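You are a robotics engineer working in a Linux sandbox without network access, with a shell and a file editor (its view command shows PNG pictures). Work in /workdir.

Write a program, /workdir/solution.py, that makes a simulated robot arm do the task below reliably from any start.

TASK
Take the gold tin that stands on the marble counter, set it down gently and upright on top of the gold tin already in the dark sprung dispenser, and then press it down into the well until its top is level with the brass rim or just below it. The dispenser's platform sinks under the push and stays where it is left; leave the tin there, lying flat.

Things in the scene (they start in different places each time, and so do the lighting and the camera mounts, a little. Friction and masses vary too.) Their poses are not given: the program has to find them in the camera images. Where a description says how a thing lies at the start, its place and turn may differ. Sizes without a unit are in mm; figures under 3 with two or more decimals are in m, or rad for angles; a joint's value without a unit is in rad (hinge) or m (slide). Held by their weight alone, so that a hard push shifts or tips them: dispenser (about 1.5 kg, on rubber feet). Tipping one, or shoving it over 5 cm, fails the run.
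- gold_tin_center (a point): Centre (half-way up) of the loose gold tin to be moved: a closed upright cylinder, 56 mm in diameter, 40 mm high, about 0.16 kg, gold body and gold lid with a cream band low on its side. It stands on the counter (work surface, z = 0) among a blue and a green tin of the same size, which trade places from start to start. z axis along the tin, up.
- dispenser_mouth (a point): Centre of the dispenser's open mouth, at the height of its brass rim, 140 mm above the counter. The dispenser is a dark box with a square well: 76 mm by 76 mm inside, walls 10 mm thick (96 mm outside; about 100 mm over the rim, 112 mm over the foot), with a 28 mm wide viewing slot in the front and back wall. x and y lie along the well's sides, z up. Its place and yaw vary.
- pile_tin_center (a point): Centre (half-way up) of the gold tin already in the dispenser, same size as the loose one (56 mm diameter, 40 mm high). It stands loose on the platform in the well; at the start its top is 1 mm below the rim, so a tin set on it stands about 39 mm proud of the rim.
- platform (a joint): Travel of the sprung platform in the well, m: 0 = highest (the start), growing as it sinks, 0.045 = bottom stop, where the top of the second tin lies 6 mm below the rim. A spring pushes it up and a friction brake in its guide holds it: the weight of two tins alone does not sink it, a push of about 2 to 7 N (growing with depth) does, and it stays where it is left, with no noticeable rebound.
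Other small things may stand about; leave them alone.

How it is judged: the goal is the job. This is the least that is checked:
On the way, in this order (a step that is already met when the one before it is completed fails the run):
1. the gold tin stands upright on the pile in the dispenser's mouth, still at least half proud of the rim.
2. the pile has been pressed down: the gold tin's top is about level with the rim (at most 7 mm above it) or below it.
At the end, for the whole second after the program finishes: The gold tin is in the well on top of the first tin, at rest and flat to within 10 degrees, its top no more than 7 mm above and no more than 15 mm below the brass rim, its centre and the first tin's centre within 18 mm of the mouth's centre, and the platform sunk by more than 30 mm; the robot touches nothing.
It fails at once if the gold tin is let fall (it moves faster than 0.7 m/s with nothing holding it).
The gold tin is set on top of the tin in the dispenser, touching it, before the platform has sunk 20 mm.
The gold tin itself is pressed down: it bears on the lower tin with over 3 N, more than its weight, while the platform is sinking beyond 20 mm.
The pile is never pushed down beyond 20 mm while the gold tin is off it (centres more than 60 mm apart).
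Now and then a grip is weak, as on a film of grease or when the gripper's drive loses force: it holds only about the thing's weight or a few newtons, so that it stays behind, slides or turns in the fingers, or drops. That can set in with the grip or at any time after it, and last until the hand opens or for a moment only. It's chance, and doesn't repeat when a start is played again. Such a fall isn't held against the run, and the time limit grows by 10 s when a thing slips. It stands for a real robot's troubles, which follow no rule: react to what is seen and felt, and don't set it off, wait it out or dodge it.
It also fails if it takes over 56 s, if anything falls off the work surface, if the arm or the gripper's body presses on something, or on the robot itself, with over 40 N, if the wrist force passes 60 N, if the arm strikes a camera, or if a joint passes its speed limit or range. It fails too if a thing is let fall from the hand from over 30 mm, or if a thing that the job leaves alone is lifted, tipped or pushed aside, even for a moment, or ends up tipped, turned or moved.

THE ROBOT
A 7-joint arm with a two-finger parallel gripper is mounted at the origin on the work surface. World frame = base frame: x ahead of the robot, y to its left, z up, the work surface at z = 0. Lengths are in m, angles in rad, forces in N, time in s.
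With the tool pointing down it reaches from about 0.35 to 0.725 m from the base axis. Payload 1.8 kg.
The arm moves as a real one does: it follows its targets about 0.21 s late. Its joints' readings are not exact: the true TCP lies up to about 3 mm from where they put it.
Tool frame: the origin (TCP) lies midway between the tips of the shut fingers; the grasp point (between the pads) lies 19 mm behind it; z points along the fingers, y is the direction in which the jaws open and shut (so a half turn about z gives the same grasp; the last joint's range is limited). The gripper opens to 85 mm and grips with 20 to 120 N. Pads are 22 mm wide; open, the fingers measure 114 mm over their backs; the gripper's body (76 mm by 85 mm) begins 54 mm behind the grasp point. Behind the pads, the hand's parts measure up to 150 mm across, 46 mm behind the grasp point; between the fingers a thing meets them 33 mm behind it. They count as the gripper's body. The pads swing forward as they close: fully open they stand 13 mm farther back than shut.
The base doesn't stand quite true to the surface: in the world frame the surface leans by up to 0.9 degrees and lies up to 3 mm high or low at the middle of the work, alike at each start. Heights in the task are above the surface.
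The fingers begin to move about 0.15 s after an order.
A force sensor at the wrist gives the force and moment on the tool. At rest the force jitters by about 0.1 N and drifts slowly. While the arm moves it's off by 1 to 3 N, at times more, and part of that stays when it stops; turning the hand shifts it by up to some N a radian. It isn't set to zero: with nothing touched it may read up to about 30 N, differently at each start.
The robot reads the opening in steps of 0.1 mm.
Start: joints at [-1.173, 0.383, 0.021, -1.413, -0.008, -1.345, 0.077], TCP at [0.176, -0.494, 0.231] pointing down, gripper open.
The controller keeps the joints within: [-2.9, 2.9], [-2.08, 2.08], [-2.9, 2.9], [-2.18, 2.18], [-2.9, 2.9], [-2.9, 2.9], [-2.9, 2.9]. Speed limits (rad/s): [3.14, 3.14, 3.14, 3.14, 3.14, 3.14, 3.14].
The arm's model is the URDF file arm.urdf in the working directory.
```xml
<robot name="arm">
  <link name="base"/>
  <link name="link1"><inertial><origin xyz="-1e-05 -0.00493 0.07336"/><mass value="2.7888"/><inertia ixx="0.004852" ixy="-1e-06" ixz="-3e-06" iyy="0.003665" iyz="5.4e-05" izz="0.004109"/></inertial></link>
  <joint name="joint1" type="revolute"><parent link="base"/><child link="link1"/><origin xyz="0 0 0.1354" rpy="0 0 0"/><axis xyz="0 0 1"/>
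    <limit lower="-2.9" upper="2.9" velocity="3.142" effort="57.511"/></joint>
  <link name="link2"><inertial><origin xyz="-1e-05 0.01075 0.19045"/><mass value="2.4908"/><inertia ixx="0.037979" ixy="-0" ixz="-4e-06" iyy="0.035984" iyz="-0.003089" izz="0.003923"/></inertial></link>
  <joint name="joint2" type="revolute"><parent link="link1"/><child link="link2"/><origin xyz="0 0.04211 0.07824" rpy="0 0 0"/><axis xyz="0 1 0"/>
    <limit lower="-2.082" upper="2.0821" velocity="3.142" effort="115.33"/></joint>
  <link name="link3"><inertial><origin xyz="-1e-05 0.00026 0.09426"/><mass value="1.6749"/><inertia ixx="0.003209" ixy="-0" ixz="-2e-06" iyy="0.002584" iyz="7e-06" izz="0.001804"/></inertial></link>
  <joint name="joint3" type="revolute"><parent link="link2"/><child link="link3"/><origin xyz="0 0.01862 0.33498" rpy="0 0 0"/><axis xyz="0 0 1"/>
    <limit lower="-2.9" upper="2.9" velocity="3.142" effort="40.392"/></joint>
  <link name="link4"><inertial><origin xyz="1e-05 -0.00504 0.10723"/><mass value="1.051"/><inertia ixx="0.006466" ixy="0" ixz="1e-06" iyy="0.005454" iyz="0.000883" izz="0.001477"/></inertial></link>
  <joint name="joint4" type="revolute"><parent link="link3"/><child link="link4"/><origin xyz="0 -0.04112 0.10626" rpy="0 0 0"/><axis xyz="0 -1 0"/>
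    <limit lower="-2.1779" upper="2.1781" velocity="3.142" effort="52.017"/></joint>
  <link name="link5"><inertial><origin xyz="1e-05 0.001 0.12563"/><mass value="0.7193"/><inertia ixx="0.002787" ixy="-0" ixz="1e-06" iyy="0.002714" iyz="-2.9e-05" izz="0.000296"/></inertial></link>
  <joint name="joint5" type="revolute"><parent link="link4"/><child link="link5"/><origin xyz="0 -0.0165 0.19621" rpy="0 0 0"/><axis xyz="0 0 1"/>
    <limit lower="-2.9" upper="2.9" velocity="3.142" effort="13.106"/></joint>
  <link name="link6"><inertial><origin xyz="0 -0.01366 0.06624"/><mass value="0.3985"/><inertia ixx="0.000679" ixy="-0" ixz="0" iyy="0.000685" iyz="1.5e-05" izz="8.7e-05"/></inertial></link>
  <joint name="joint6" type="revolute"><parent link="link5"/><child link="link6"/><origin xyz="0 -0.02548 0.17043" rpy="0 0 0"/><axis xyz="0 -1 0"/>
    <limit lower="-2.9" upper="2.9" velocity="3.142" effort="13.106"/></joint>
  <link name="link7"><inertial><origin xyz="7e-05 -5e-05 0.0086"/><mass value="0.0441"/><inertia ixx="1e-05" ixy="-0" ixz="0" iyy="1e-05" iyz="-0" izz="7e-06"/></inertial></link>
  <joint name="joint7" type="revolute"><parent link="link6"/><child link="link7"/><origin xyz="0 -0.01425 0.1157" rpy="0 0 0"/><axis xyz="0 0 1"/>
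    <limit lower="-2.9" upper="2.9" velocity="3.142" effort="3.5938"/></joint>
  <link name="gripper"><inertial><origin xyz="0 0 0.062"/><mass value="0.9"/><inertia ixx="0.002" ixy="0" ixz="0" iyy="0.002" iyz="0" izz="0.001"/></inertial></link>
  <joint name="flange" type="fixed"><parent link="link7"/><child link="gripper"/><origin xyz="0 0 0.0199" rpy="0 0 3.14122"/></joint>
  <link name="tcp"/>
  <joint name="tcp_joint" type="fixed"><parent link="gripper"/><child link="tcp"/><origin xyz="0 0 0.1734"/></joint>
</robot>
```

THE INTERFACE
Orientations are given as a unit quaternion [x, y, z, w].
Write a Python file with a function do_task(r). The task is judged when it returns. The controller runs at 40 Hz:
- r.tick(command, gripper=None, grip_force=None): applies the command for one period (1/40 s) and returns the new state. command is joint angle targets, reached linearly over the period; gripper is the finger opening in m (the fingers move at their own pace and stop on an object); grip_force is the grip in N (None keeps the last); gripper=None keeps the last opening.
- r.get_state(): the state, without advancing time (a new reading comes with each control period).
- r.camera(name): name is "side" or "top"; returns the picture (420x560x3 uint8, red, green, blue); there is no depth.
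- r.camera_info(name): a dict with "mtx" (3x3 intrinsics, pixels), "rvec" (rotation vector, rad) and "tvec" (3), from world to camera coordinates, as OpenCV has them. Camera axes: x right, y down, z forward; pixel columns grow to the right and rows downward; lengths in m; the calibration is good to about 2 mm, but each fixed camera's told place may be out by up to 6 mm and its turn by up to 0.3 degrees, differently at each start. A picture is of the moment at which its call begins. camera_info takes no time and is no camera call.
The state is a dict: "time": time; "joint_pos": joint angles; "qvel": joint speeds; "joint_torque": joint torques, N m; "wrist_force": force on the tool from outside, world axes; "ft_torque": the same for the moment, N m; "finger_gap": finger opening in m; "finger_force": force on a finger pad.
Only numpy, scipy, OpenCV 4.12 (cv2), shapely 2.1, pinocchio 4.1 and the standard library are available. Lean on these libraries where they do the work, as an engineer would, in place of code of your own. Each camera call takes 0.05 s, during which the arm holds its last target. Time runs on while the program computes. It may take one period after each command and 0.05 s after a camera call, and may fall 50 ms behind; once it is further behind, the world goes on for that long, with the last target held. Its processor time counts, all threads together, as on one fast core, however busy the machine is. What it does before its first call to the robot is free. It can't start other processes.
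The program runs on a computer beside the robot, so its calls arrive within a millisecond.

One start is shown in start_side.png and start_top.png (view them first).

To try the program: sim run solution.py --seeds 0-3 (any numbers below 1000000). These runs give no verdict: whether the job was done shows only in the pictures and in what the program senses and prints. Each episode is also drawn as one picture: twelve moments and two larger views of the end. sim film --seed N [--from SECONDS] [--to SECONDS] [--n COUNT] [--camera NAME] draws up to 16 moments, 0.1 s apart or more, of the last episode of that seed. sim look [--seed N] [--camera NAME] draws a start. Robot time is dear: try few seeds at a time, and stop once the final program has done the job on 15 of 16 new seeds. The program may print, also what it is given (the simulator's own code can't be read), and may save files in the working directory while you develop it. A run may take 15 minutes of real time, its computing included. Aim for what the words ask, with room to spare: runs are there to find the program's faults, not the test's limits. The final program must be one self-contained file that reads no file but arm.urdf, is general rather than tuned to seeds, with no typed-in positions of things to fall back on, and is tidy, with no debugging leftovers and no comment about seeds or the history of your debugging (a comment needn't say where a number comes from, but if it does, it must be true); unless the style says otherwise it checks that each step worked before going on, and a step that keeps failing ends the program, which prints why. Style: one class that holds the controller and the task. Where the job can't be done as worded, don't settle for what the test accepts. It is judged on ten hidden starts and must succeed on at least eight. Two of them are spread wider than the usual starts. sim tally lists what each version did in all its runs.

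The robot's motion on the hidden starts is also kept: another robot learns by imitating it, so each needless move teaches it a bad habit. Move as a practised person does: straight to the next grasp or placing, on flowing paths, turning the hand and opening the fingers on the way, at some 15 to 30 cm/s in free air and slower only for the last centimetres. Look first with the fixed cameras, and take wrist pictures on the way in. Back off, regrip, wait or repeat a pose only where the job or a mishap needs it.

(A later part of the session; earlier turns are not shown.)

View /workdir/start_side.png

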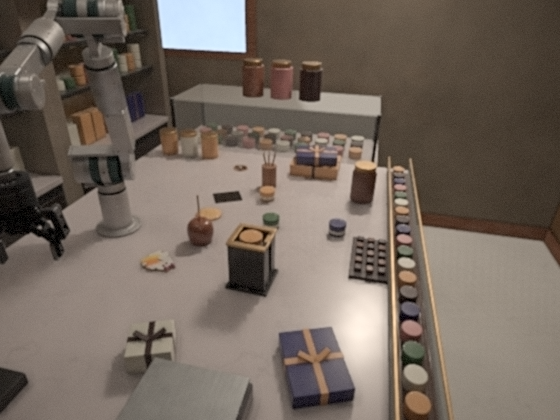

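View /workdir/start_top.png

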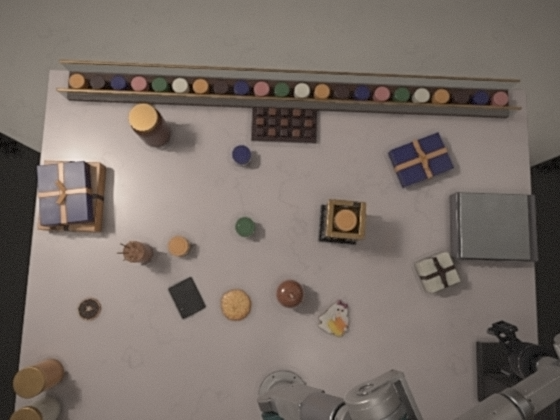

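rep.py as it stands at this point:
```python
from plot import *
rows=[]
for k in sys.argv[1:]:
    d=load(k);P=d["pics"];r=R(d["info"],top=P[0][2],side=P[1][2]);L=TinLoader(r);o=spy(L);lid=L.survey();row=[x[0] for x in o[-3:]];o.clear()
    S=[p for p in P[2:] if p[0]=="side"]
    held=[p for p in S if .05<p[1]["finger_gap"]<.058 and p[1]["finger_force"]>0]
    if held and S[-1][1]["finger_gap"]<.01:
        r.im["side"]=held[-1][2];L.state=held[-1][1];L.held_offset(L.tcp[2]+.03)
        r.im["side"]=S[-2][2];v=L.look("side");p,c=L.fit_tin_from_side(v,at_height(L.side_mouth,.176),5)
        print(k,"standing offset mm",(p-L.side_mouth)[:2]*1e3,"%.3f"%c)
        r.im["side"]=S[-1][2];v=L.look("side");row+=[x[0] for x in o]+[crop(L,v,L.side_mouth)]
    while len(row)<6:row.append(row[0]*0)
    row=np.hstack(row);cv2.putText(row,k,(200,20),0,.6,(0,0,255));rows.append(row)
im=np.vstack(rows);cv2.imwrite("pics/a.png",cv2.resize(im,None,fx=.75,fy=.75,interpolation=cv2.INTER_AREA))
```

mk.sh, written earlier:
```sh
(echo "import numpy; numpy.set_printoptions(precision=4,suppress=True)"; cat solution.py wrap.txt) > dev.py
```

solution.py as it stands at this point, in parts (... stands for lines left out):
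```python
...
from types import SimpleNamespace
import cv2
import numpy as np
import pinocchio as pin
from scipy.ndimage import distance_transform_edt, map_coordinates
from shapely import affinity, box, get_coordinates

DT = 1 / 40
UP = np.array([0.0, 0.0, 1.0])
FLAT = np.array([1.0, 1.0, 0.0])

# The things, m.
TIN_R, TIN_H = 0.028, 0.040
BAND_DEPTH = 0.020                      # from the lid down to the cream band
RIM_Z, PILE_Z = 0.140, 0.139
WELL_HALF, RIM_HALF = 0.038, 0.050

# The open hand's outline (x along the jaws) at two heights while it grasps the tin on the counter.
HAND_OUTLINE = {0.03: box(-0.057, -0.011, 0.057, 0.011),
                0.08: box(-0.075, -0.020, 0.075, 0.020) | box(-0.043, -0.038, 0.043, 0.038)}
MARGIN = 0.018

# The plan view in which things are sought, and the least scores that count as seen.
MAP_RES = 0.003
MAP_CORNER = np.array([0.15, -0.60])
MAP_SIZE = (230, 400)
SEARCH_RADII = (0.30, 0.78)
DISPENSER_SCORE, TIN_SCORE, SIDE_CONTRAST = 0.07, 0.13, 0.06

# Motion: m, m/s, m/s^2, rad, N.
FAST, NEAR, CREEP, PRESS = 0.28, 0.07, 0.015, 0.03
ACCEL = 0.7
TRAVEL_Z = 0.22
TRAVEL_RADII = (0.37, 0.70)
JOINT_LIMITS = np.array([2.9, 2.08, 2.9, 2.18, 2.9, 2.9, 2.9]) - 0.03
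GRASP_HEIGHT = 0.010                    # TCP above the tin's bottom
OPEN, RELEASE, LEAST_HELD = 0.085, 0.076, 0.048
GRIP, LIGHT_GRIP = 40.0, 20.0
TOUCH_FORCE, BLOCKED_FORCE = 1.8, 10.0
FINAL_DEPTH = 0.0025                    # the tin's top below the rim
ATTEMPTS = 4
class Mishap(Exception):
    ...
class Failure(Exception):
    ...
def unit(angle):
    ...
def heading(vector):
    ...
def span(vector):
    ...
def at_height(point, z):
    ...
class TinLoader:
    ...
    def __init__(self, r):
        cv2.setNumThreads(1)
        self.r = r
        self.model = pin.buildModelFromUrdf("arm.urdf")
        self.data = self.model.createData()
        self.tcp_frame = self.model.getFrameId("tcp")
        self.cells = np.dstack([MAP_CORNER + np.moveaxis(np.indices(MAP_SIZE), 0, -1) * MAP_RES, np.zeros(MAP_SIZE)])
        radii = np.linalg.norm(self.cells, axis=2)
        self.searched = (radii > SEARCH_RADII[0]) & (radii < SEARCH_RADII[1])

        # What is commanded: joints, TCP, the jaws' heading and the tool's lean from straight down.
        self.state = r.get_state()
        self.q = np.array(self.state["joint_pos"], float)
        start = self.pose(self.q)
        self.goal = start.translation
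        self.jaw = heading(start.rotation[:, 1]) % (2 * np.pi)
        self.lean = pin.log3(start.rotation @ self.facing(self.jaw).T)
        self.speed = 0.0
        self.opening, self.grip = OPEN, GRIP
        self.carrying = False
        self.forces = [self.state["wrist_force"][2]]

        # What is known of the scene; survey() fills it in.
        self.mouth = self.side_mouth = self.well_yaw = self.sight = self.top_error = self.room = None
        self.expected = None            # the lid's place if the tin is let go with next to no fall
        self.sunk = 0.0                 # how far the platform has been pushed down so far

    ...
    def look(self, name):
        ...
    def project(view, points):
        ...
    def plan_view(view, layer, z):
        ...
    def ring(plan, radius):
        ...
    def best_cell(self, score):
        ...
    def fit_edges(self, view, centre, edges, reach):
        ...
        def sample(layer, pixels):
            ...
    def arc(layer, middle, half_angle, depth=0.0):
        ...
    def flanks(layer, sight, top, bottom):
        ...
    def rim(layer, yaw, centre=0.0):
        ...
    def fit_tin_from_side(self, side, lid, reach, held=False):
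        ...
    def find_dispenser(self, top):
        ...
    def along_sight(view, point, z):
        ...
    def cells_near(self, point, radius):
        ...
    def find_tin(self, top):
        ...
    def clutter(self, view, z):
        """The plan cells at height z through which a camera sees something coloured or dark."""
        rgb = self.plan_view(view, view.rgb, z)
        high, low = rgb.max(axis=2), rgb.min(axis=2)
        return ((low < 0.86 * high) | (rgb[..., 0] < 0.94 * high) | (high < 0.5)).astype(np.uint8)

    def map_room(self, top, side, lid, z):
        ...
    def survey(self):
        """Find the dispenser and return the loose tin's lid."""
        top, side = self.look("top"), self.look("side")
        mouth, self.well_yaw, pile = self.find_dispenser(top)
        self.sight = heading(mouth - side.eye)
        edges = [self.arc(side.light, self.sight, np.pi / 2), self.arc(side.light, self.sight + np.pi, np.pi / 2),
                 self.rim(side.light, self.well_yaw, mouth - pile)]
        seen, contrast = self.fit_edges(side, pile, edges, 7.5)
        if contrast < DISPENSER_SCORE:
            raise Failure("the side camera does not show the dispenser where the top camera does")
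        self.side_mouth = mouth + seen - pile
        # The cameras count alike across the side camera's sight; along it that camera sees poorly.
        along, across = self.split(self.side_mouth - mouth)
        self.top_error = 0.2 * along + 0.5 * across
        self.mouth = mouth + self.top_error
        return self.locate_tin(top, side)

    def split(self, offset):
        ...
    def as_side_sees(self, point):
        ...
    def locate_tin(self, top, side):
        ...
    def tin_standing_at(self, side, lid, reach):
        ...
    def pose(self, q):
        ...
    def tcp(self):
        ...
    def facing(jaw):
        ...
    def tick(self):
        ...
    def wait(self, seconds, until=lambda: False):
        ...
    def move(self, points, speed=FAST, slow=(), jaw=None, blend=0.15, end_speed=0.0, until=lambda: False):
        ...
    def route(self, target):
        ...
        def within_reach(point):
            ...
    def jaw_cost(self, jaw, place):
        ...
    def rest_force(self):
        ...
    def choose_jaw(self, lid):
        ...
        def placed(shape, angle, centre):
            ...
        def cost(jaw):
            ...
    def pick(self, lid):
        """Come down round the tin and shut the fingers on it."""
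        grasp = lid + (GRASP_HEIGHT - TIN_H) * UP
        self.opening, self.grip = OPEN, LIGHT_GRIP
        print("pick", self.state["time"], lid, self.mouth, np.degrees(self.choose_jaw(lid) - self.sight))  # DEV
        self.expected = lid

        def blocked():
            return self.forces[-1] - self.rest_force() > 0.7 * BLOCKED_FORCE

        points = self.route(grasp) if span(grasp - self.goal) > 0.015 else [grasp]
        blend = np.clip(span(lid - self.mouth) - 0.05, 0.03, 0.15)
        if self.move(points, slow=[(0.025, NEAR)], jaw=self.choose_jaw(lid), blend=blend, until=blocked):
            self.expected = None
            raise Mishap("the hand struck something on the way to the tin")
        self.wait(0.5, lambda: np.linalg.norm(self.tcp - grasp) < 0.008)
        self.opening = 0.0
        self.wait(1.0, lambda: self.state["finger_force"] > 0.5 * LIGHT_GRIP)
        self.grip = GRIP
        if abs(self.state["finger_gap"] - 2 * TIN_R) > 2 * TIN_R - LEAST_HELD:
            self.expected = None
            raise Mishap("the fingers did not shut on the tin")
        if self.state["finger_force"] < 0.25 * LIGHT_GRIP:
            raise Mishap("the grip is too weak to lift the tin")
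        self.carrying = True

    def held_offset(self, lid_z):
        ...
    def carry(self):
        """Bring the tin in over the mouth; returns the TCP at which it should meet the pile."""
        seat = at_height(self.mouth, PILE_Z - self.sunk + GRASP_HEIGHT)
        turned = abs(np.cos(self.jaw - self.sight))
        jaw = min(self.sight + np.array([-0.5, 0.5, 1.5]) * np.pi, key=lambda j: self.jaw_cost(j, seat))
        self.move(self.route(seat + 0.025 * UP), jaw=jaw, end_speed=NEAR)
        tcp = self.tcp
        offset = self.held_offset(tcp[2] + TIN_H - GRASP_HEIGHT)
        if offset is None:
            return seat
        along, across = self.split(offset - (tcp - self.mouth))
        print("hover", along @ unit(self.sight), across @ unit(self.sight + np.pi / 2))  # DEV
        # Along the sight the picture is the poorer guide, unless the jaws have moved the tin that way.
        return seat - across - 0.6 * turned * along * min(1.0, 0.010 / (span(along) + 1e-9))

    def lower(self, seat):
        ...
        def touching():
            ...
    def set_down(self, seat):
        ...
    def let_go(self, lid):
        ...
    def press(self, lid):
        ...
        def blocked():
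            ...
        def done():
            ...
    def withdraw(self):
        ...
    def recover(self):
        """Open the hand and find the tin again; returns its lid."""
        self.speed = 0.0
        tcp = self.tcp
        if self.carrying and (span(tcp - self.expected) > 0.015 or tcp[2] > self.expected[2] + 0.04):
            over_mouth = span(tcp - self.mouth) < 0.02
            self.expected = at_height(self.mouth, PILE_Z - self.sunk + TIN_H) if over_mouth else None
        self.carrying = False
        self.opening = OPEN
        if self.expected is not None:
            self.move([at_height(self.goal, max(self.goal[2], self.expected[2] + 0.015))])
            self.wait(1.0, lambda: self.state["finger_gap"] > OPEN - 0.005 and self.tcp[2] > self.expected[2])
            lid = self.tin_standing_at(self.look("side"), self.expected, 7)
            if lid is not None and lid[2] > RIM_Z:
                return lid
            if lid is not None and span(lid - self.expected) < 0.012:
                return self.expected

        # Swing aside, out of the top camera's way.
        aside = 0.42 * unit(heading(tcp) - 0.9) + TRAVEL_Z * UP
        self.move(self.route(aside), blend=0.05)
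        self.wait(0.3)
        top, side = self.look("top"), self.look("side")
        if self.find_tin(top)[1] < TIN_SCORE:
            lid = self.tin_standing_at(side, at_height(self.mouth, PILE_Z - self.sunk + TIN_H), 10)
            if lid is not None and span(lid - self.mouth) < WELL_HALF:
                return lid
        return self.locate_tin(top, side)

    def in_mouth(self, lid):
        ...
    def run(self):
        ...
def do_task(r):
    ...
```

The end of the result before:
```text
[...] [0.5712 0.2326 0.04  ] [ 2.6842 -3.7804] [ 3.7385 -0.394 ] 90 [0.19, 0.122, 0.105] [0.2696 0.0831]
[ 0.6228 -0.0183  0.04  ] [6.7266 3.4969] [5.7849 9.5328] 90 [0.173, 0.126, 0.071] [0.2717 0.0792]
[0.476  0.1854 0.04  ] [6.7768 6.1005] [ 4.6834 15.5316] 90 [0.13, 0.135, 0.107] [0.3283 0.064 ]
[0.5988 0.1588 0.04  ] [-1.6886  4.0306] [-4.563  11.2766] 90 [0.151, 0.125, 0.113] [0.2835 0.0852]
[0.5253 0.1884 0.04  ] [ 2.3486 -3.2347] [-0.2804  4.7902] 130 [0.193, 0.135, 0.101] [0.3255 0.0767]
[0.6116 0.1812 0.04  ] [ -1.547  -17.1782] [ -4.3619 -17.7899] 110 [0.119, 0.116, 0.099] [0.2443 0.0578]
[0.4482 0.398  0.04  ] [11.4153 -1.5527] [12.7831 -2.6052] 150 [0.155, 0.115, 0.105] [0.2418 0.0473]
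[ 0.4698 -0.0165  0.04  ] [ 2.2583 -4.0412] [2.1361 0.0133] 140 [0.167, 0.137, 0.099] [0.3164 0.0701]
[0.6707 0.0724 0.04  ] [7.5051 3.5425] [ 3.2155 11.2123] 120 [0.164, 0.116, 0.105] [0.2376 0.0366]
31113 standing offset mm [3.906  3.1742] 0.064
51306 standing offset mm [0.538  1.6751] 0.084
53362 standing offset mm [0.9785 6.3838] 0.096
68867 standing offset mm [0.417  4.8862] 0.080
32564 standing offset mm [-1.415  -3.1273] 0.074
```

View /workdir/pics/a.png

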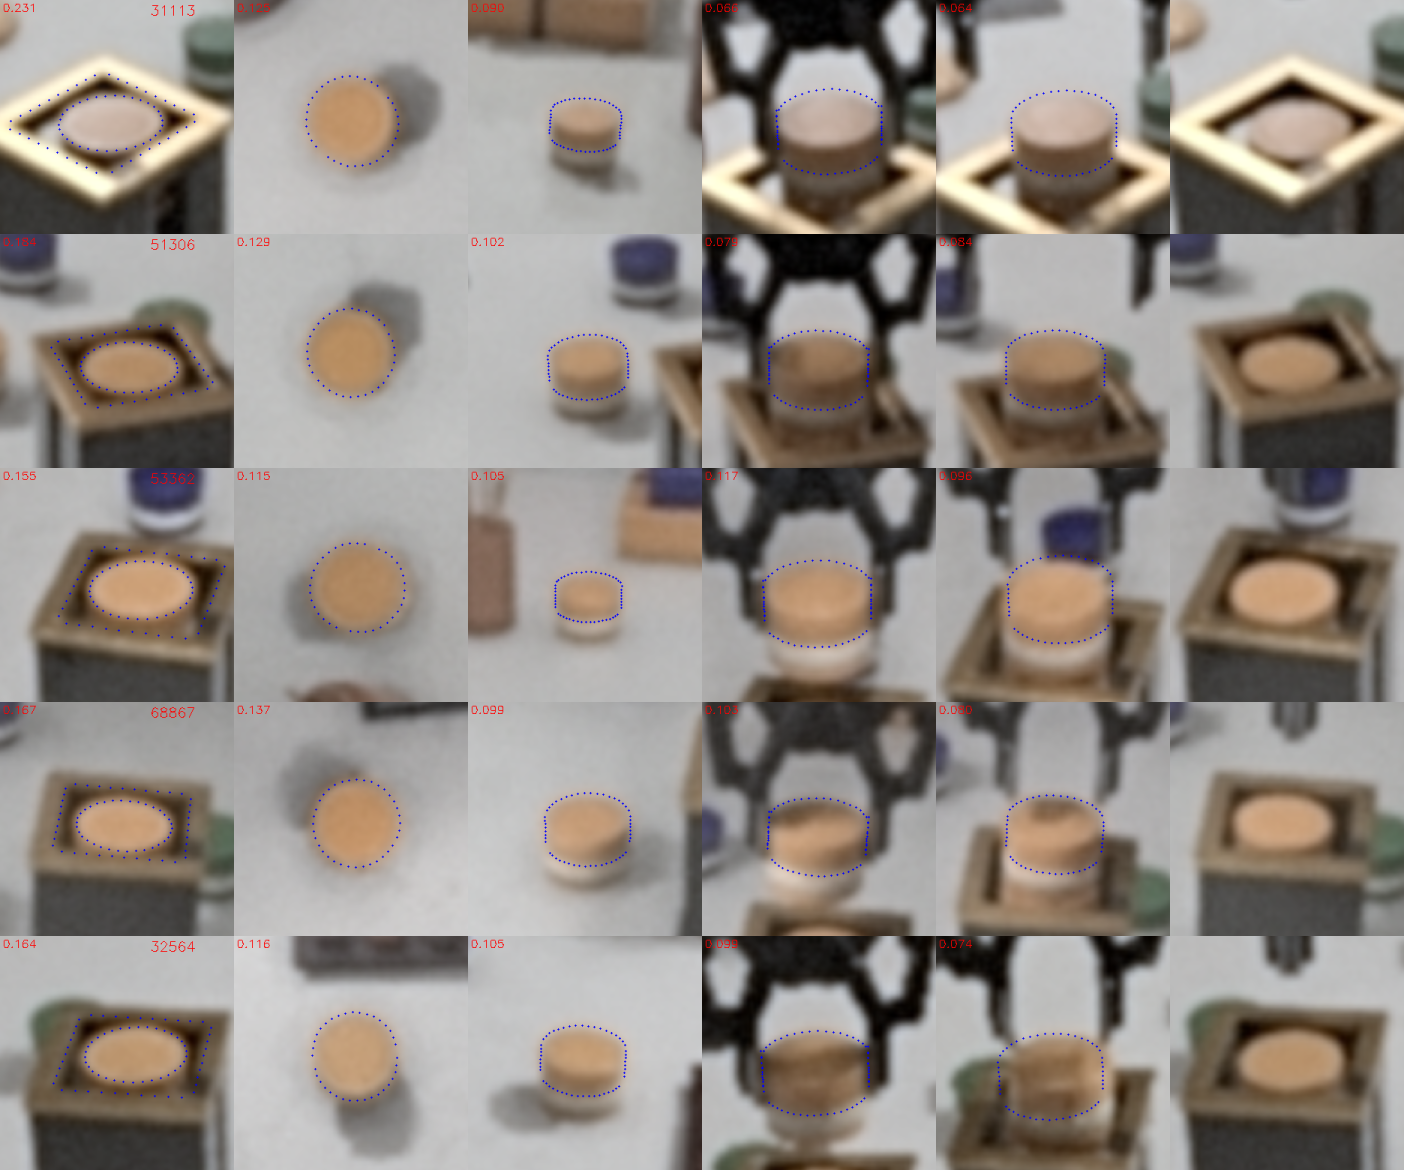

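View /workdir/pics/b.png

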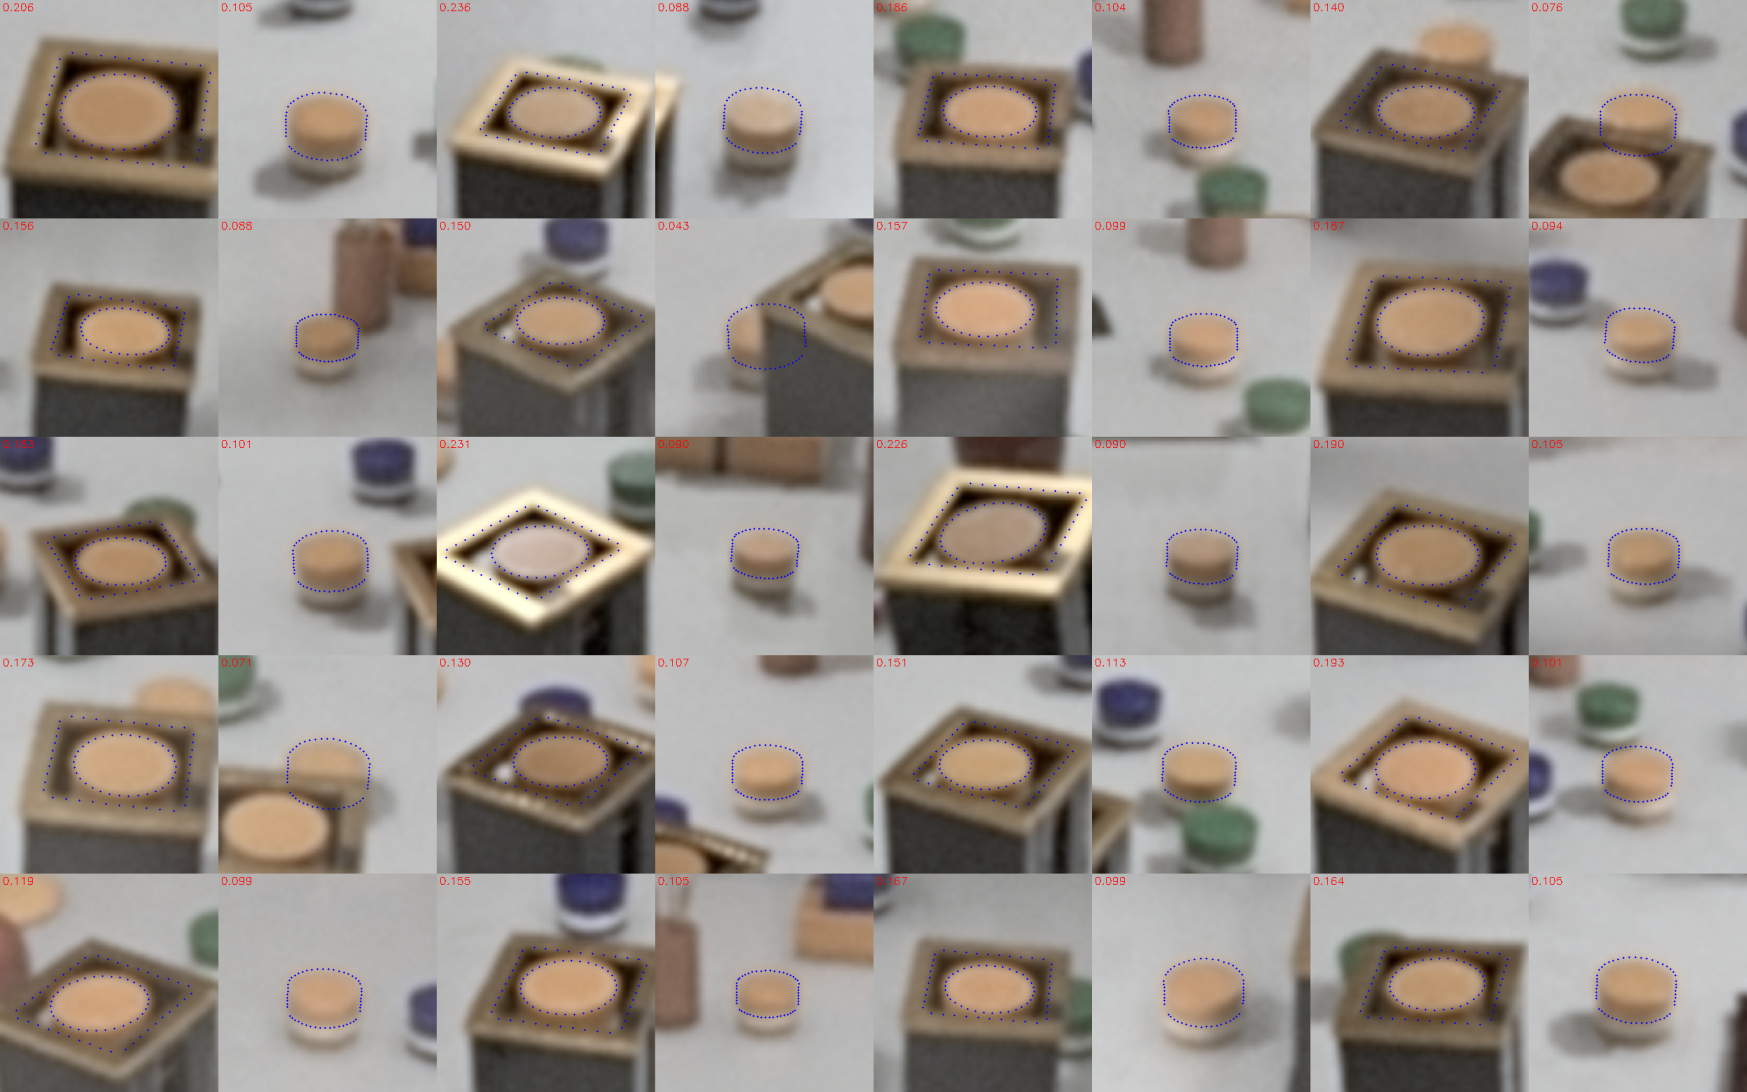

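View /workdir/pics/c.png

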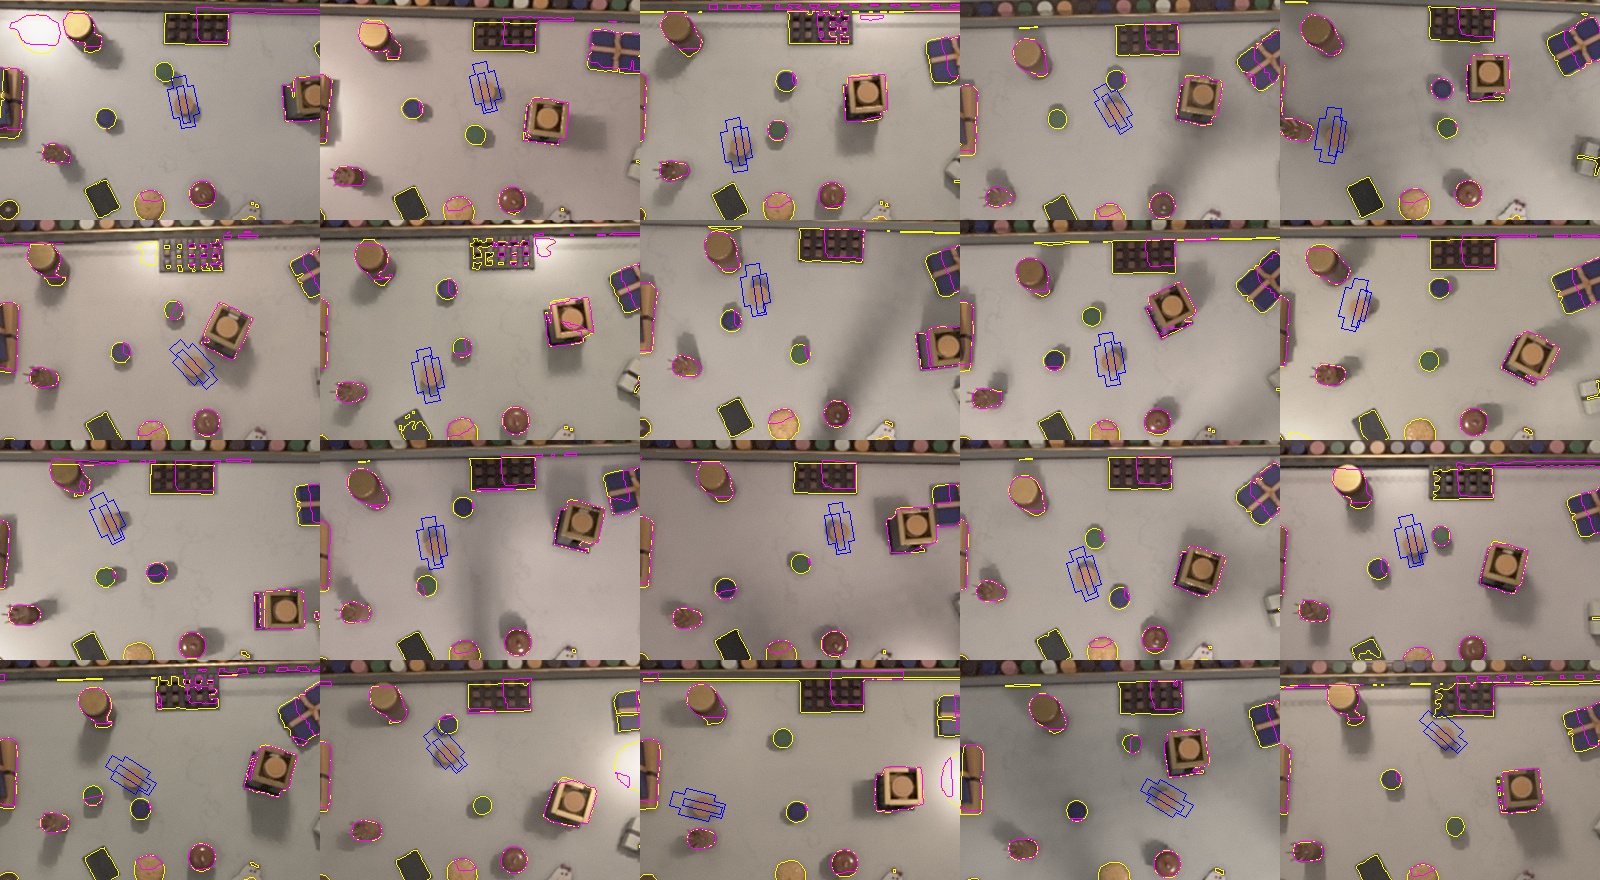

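```bash
cd /workdir; python - <<'E'
s=open("solution.py").read()
s=s.replace("BAND_DEPTH = 0.020 ","BAND_DEPTH = 0.018 ").replace("0.07, 0.13, 0.06","0.07, 0.13, 0.05")
s=s.replace("        return ((low < 0.86 * high) | (rgb[..., 0] < 0.94 * high) | (high < 0.5)).astype(np.uint8)",
"""        coloured = (low < 0.86 * high) | (rgb[..., 0] < 0.94 * high)
        return ((coloured & (low < 1.1)) | (high < 0.5)).astype(np.uint8)""")
s=s.replace('''            self.expected = None
            raise Mishap("the hand struck something on the way to the tin")
''','''            if self.tcp[2] > lid[2]:
                raise Failure("something stands in the hand's way")
            # The wrist's moment tells which finger it is, and so which way the cameras are out.
            moment = self.state["ft_torque"] - rest_moment
            shift = 0.009 * unit(self.jaw) * np.sign(np.cross(UP, moment) @ unit(self.jaw))
            self.top_error, self.mouth, self.expected = self.top_error + shift, self.mouth + shift, lid + shift
            raise Mishap("a finger came down on the tin's lid")
''')
s=s.replace('''        self.expected = lid

''','''        self.expected = lid
        rest_moment = np.array(self.state["ft_torque"])

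''')
s=s.replace('''        tcp = self.tcp
        if self.carrying and''','''        tcp = self.tcp
        self.goal = at_height(self.goal, max(self.goal[2], tcp[2]))
        if self.carrying and''')
open("solution.py","w").write(s)
E
sh mk.sh; sim run dev.py --seeds 102,2-8 | grep -v -e drawn -e printed
```

```text
seed 102: ran (16.22 s, 0.12 s of it while the program computed)
  peaks (forces smoothed over 0.04 s; joint_speed as a share of its limit): {'wrist_N': 5.58, 'joint_speed': 0.21}
    pick 0.0 [0.6117 0.1812 0.04  ] [ 0.451  -0.1774  0.14  ] 110.0
    the tin slipped out of the fingers 5.2167
    pick 5.7667 [0.6117 0.1812 0.04  ] [ 0.451  -0.1774  0.14  ] 110.0
    hover -0.0006170509612871062 -0.004449126236618474
    push 4.967296560335649 0.1487769130008329 [ 0.4471 -0.1792  0.1471]
    press 0.17459739619549558 0.13705477519057188 0.0030000000000000027 5.461707731647948
    done: the tin is pressed down to the rim
    key 37280
seed 2: ran (12.87 s, 0.2 s of it while the program computed)
  peaks (forces smoothed over 0.04 s; joint_speed as a share of its limit): {'wrist_N': 5.22, 'joint_speed': 0.22}
    pick 0.0 [0.6171 0.0747 0.04  ] [ 0.5223 -0.0996  0.14  ] 90.0
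    hover 3.266552776905791e-05 -0.005557757184652532
    push 4.498272227968109 0.14913178239977098 [ 0.5176 -0.1009  0.1473]
    press 0.1748785777610354 0.13723930549316846 0.0030000000000000027 5.334129035030455
    done: the tin is pressed down to the rim
    key 18937
seed 3: ran (13.07 s, 0.17 s of it while the program computed)
  peaks (forces smoothed over 0.04 s; joint_speed as a share of its limit): {'wrist_N': 5.02, 'joint_speed': 0.23}
    pick 0.0 [0.5528 0.0473 0.04  ] [ 0.573  -0.3104  0.14  ] 90.0
    hover -0.0035274603689338497 -0.002024529343872462
    push 4.554985224389613 0.14959893734097066 [ 0.5711 -0.3111  0.1482]
    press 0.1754972183054534 0.13791293764836762 0.0030000000000000027 4.928005734444319
    done: the tin is pressed down to the rim
    key 42566
seed 4: ran (13.92 s, 0.24 s of it while the program computed)
  peaks (forces smoothed over 0.04 s; joint_speed as a share of its limit): {'wrist_N': 5.49, 'joint_speed': 0.25}
    pick 0.0 [0.5713 0.2639 0.04  ] [ 0.5498 -0.1089  0.14  ] 89.99999999999999
    hover 0.0023377208773933504 0.0015204857871677566
    push 4.6515979140947845 0.14955714291612227 [ 0.5514 -0.1087  0.1479]
    press 0.175440086164258 0.13784033984833624 0.0030000000000000027 4.842582995332609
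    done: the tin is pressed down to the rim
    key 44637
seed 5: ran (13.53 s, 0.16 s of it while the program computed)
  peaks (forces smoothed over 0.04 s; joint_speed as a share of its limit): {'wrist_N': 6.27, 'joint_speed': 0.28}
    pick 0.0 [0.3875 0.2013 0.04  ] [ 0.564  -0.1829  0.14  ] 90.0
    hover -0.0013189992020394773 0.002378480545528702
    push 5.197860218331326 0.15044762163731332 [ 0.5662 -0.1825  0.149 ]
    press 0.17554515413032729 0.13799023178161815 0.0030000000000000027 4.694250128187403
    done: the tin is pressed down to the rim
    key 37061
seed 6: ran (13.15 s, 0.17 s of it while the program computed)
  peaks (forces smoothed over 0.04 s; joint_speed as a share of its limit): {'wrist_N': 5.35, 'joint_speed': 0.23}
    pick 0.0 [0.5322 0.1655 0.04  ] [ 0.505  -0.1134  0.14  ] 110.0
    hover -0.0023114885110087037 -0.002589300050671769
    push 4.869002344877279 0.14953775499517696 [ 0.5027 -0.1133  0.1477]
    press 0.1751058234968535 0.137541593134625 0.0030000000000000027 5.420783859275029
    done: the tin is pressed down to the rim
    key 21287
seed 7: ran (13.0 s, 0.2 s of it while the program computed)
  peaks (forces smoothed over 0.04 s; joint_speed as a share of its limit): {'wrist_N': 5.36, 'joint_speed': 0.26}
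    pick 0.0 [0.51 0.15 0.04] [ 0.5554 -0.1044  0.14  ] 90.0
    hover -0.002413578852220173 1.0218419247575292e-05
    push 4.207596949293149 0.14989377666075632 [ 0.5556 -0.1045  0.1483]
    press 0.17565934440642098 0.1379827669289916 0.0030000000000000027 5.595003006144567
    done: the tin is pressed down to the rim
    key 38629
seed 8: ran (12.72 s, 0.14 s of it while the program computed)
  peaks (forces smoothed over 0.04 s; joint_speed as a share of its limit): {'wrist_N': 6.3, 'joint_speed': 0.27}
    pick 0.0 [0.4231 0.0913 0.04  ] [ 0.5554 -0.1601  0.14  ] 90.0
    hover -0.005647334323603085 0.0010480641676361415
    push 4.119950873853947 0.1503342394548865 [ 0.5566 -0.1595  0.1487]
    press 0.1748353502686231 0.1372084716469016 0.0030000000000000027 4.490630494194939
    done: the tin is pressed down to the rim
    key 3539
8 run
```

```bash
cd /workdir; python rep.py 37280 18937 42566 44637 37061 21287 38629 3539; python plot.py 37280
```

View /workdir/pics/a.png

View /workdir/pics/p_37280.png

```text
37280 standing offset mm [-1.5528  2.4108] 0.087
18937 standing offset mm [ 1.2747 -0.4458] 0.084
42566 standing offset mm [-2.3941 -1.5577] 0.075
44637 standing offset mm [-1.9378  4.9394] 0.080
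37061 standing offset mm [0.2282 0.6845] 0.077
21287 standing offset mm [0.8843 1.0729] 0.088
38629 standing offset mm [-0.2586  1.4894] 0.086
3539 standing offset mm [ 3.0714 -2.0239] 0.069
```

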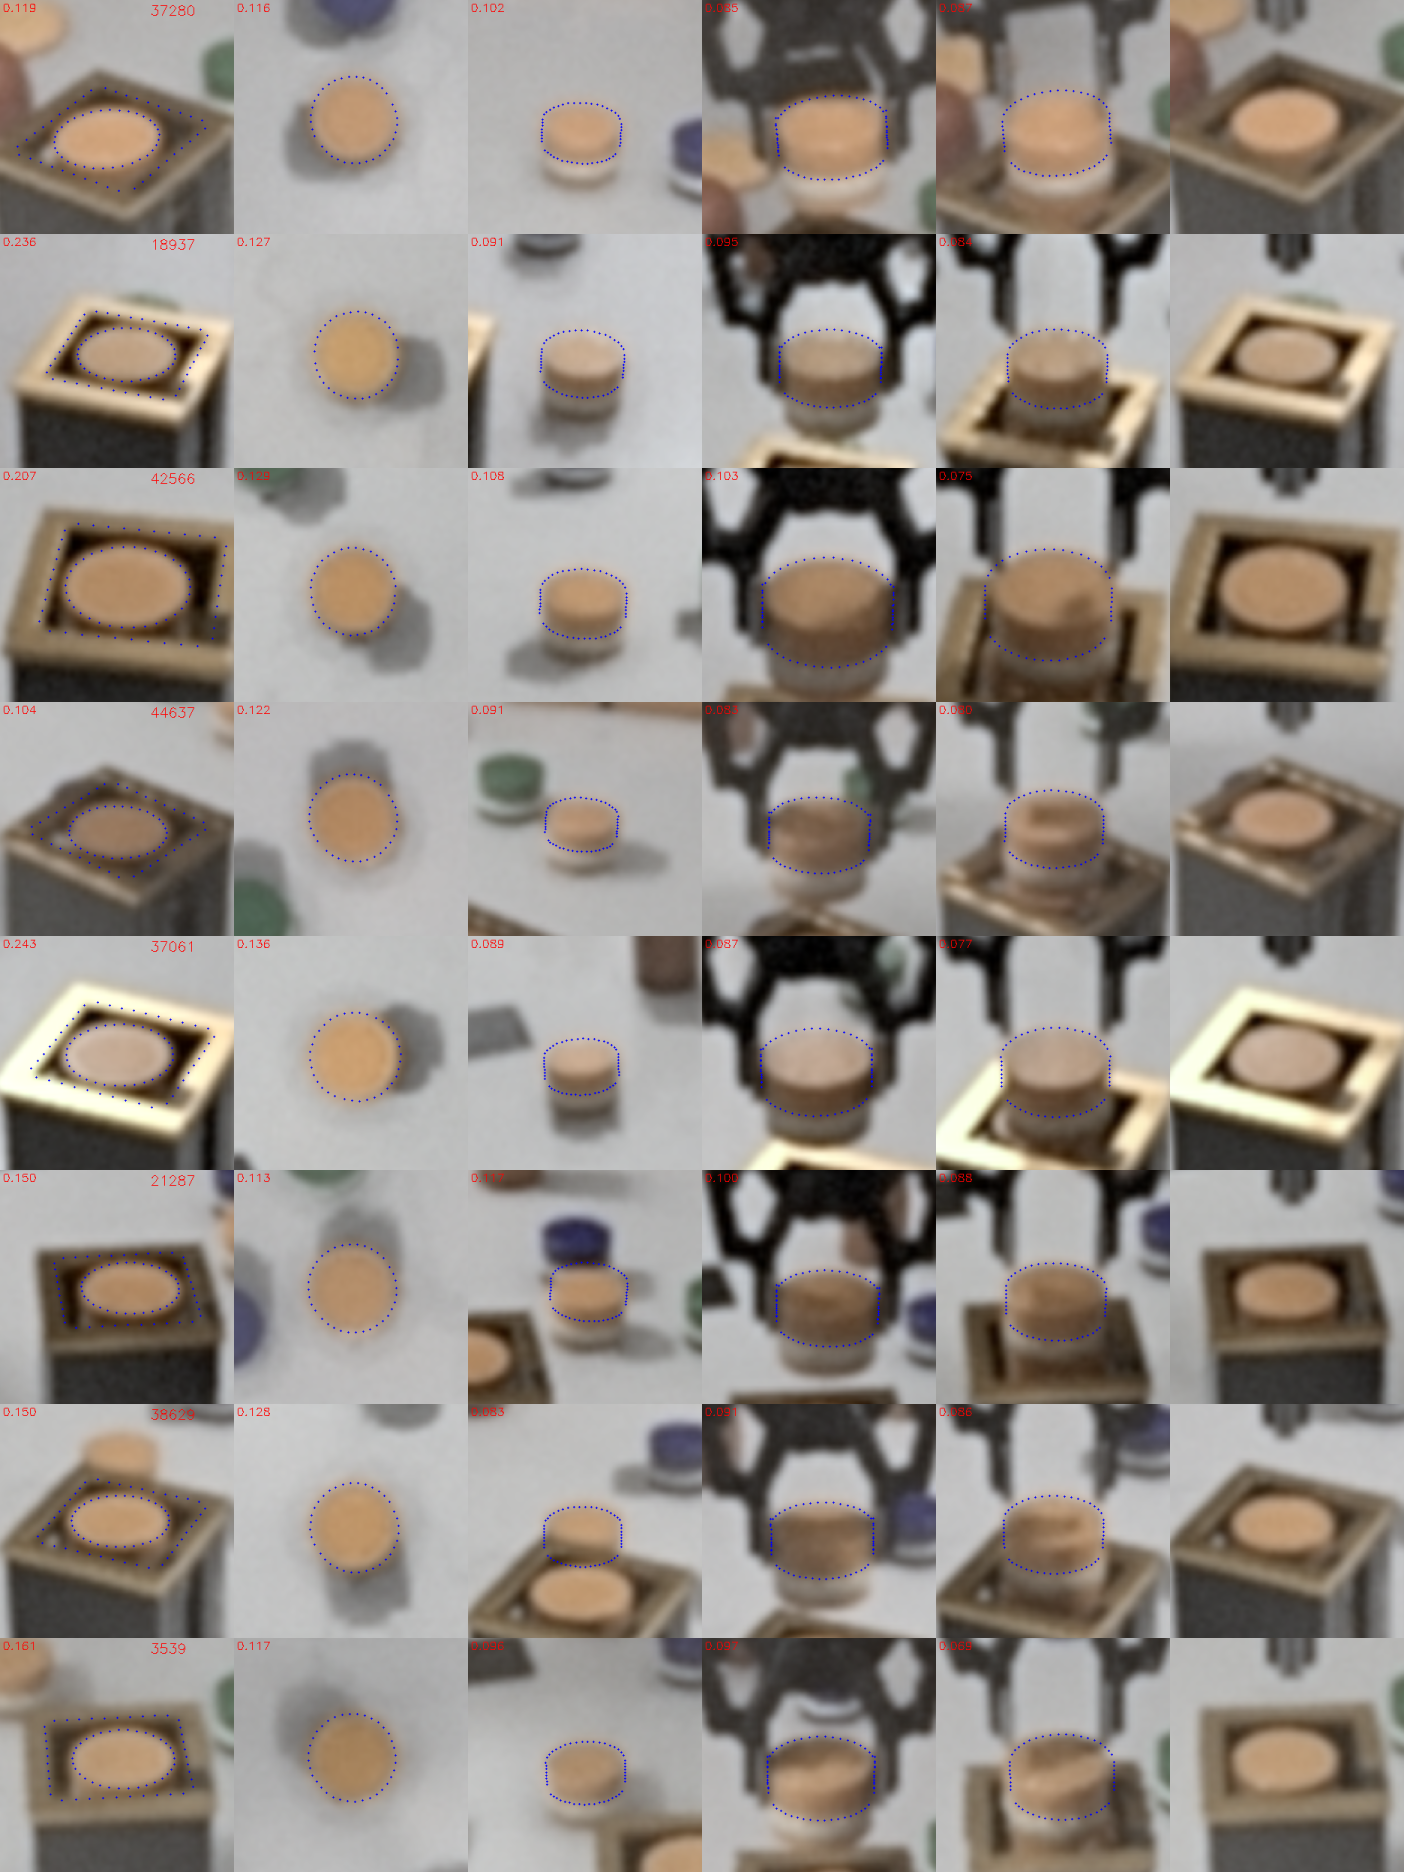

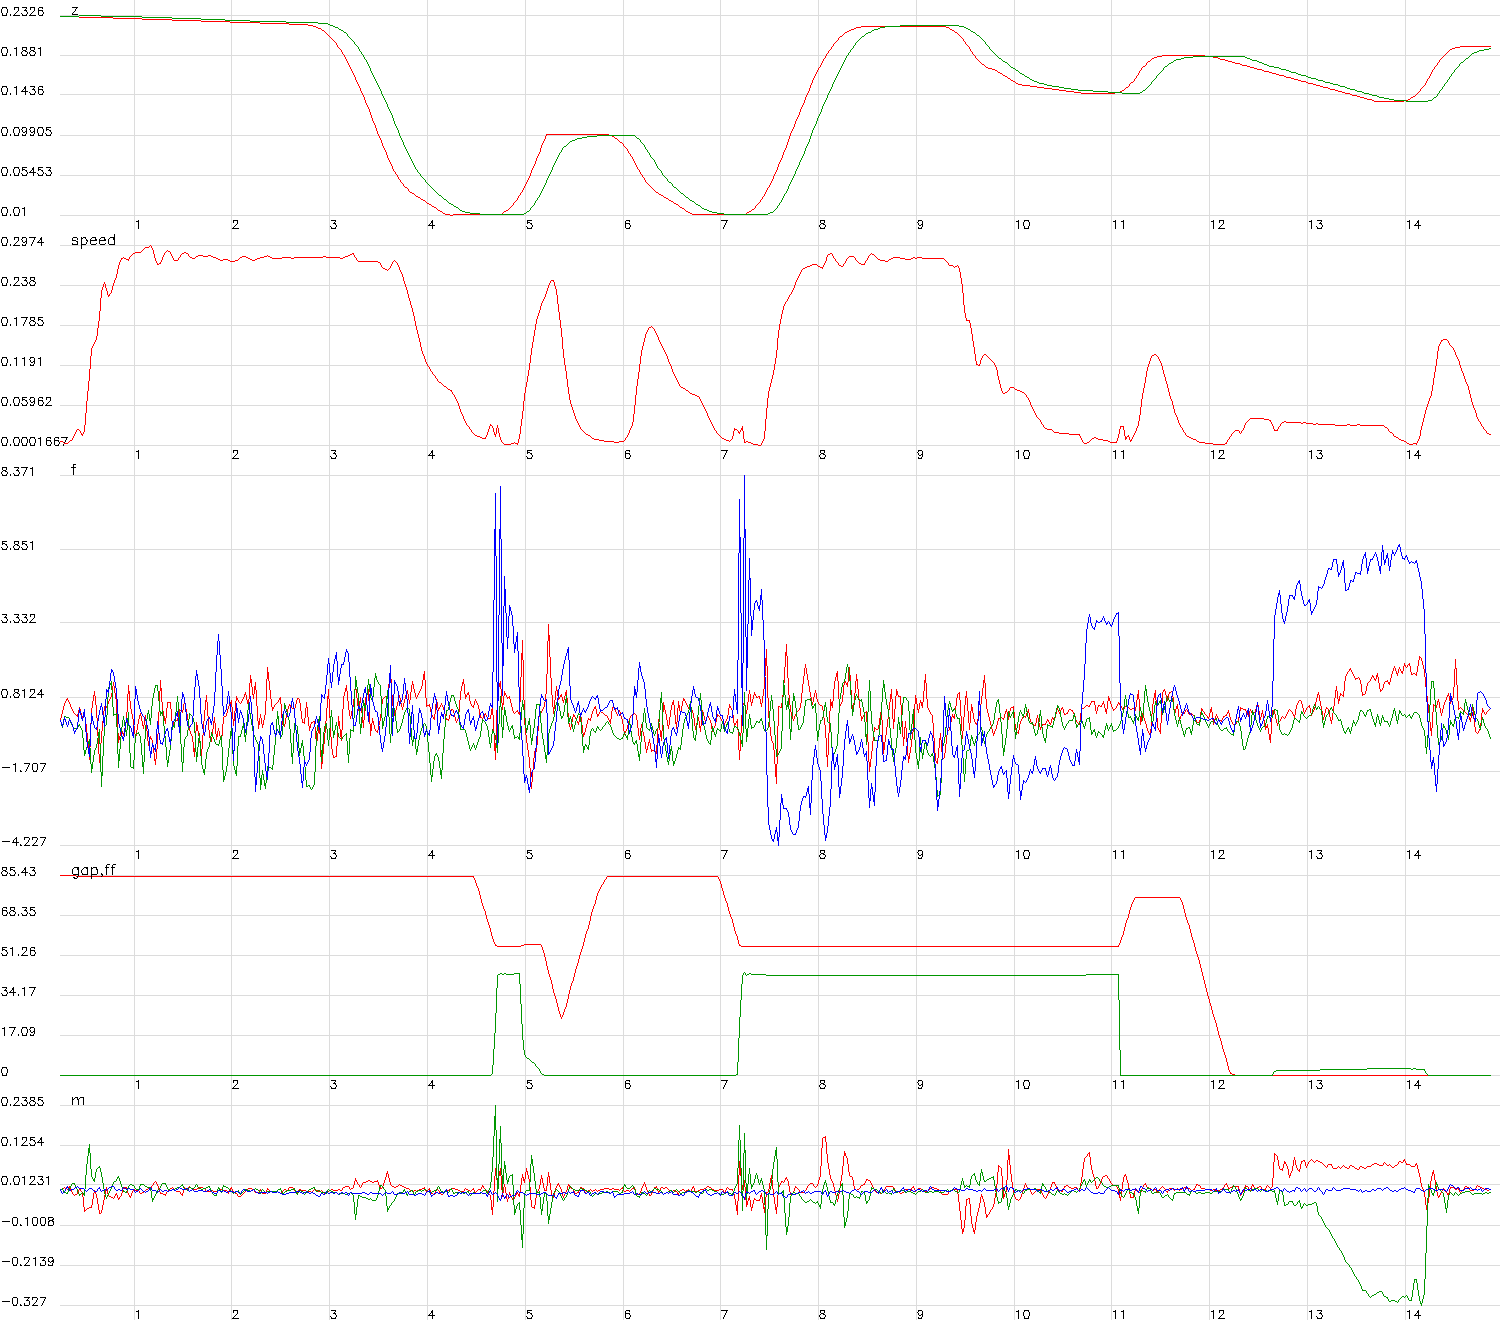

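```bash
cd /workdir; sed -i 's/        if contrast < DISPENSER_SCORE:/        if contrast < SIDE_CONTRAST:/' solution.py
cat > inj.txt <<'E'

MODES = eval(open("modes.txt").read())
_tick, _survey, _carry = TinLoader.tick, TinLoader.survey, TinLoader.carry
def mode(s): return MODES.get(int(abs(s.r.camera_info("top")["tvec"][0]) * 1e6), ("none",))
def tick(s):
    m = mode(s)
    if m[0] == "drop" and s.carrying and not hasattr(s, "t0") and s.tcp[2] > m[1] and s.tcp[2] < m[2] and span(s.tcp - s.mouth) < m[3]:
        s.t0 = s.state["time"]; print("INJECT drop", s.t0, s.tcp)
    o = s.opening
    if hasattr(s, "t0") and s.state["time"] < s.t0 + 0.15: s.opening = 0.057
    try: _tick(s)
    finally: s.opening = o
def survey(s):
    lid = _survey(s); m = mode(s)
    if m[0] == "cam":
        d = np.array(m[1]); s.top_error = s.top_error + d; s.mouth = s.mouth + d; lid = lid + d
    return lid
def carry(s):
    seat = _carry(s); m = mode(s)
    if m[0] == "seat" and not hasattr(s, "once"): s.once = 1; seat = seat + m[1]
    return seat
TinLoader.tick, TinLoader.survey, TinLoader.carry = tick, survey, carry
E
cat > modes.txt <<'E'
{18937:("drop",.06,1,1),42566:("drop",.15,1,.33),44637:("drop",.15,1,.12),37061:("drop",0,.21,.012),21287:("cam",[.019,.006,0]),38629:("seat",[0,.017,0])}
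E
sh mk.sh; cat inj.txt >> dev.py; sim run dev.py --seeds 2-7 | grep -v -e printed
```

```text
seed 2: ran (19.75 s, 0.28 s of it while the program computed)
  peaks (forces smoothed over 0.04 s; joint_speed as a share of its limit): {'wrist_N': 5.21, 'joint_speed': 0.22}
    pick 0.0 [0.6171 0.0747 0.04  ] [ 0.5223 -0.0996  0.14  ] 90.0
    INJECT drop 4.975 [0.6163 0.0734 0.065 ]
    the tin slipped out of the fingers 5.35
    pick 7.825 [0.575  0.0649 0.04  ] [ 0.5223 -0.0996  0.14  ] 90.0
    hover -0.0007410609753774874 -0.005908291089072306
    push 4.472793979001139 0.14945359214846368 [ 0.5172 -0.1009  0.1477]
    press 0.1751587340057226 0.1374620583968476 0.0030000000000000027 3.8879475941501918
    done: the tin is pressed down to the rim
    key 18937
seed 3: ran (19.32 s, 0.2 s of it while the program computed)
  peaks (forces smoothed over 0.04 s; joint_speed as a share of its limit): {'wrist_N': 8.59, 'joint_speed': 0.3}
    pick 0.0 [0.5528 0.0473 0.04  ] [ 0.573  -0.3104  0.14  ] 90.0
    INJECT drop 5.2 [0.5547 0.0149 0.1704]
    the tin slipped out of the fingers 5.6
    pick 7.8 [ 0.4001 -0.0913  0.04  ] [ 0.573  -0.3104  0.14  ] 90.0
    hover 0.012015268373497638 -0.0019571520022487326
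    push 4.785942354415054 0.15078845446078426 [ 0.5711 -0.3118  0.1495]
    press 0.175664024743922 0.1380748674740089 0.0030000000000000027 5.0781578673990175
    done: the tin is pressed down to the rim
    key 42566
seed 4: ran (20.03 s, 0.13 s of it while the program computed)
  peaks (forces smoothed over 0.04 s; joint_speed as a share of its limit): {'wrist_N': 5.42, 'joint_speed': 0.25}
    pick 0.0 [0.5713 0.2639 0.04  ] [ 0.5498 -0.1089  0.14  ] 89.99999999999999
    INJECT drop 6.7833 [0.5583 0.0106 0.2202]
    the tin slipped out of the fingers 7.1583
    pick 9.4083 [ 0.5373 -0.0811  0.179 ] [ 0.5498 -0.1089  0.14  ] 89.99999999999999
    hover -0.0032436464830344694 0.001444851197238178
    push 4.635637779352418 0.149886990177455 [ 0.5512 -0.1088  0.1484]
    press 0.1757062557085362 0.1380889478827443 0.0030000000000000027 5.376922497437402
    done: the tin is pressed down to the rim
    key 44637
seed 5: ran (13.18 s, 0.13 s of it while the program computed)
  peaks (forces smoothed over 0.04 s; joint_speed as a share of its limit): {'wrist_N': 6.35, 'joint_speed': 0.28}
    pick 0.0 [0.3875 0.2013 0.04  ] [ 0.564  -0.1829  0.14  ] 90.0
    INJECT drop 7.0333 [ 0.5592 -0.1733  0.2032]
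    hover -0.0013188148883881113 0.002378273476277901
    the tin slipped out of the fingers 7.4083
    press 0.1737147465464992 0.13309397893417 0.0 5.844762685484963
    done: the tin is pressed down to the rim
    key 37061
seed 6: ran (15.38 s, 0.08 s of it while the program computed)
  peaks (forces smoothed over 0.04 s; joint_speed as a share of its limit): {'wrist_N': 30.19, 'joint_speed': 0.22}
    pick 0.0 [0.5512 0.1715 0.04  ] [ 0.524  -0.1074  0.14  ] 110.0
    a finger came down on the tin's lid 4.0583
    pick 4.5083 [0.5438 0.1663 0.04  ] [ 0.5166 -0.1125  0.14  ] 110.0
    a finger came down on the tin's lid 5.1833
    pick 5.6333 [0.5364 0.1612 0.04  ] [ 0.5092 -0.1177  0.14  ] 110.0
    hover -0.002915474872272367 -0.007022190450501476
    push 4.6615723789921795 0.14955133728991324 [ 0.5031 -0.1189  0.1479]
    press 0.17468889723966763 0.13705970167345066 0.0030000000000000027 4.576801227771973
    done: the tin is pressed down to the rim
    key 21287
seed 7: ran (18.5 s, 0.05 s of it while the program computed)
  peaks (forces smoothed over 0.04 s; joint_speed as a share of its limit): {'wrist_N': 12.07, 'joint_speed': 0.26}
    pick 0.0 [0.51 0.15 0.04] [ 0.5554 -0.1044  0.14  ] 90.0
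    hover -0.0032157671193670627 1.3607201276005202e-05
    push 7.540533382701212 0.1510635997176039 [ 0.5556 -0.0898  0.1506]
    press 0.1786012379839415 0.17807369626292982 0.0030000000000000027 10.01118667369521
    the tin jammed before it was level with the rim 9.275
    pick 10.0 [ 0.5605 -0.0889  0.1781] [ 0.5554 -0.1044  0.14  ] 90.0
    hover -0.0031761542927040355 0.0007475738093813329
    push 4.3397317794916415 0.1485131987343445 [ 0.556  -0.1054  0.1469]
    press 0.17329215642420773 0.13923439938922663 0.006527541721011693 4.848260490720524
    done: the tin is pressed down to the rim
    key 38629
seed 2 drawn, picture: /workdir/pics/film_36_2.png
seed 3 drawn, picture: /workdir/pics/film_36_3.png
seed 4 drawn, picture: /workdir/pics/film_36_4.png
seed 5 drawn, picture: /workdir/pics/film_36_5.png
seed 6 drawn, picture: /workdir/pics/film_36_6.png
seed 7 drawn, picture: /workdir/pics/film_36_7.png
6 run
```

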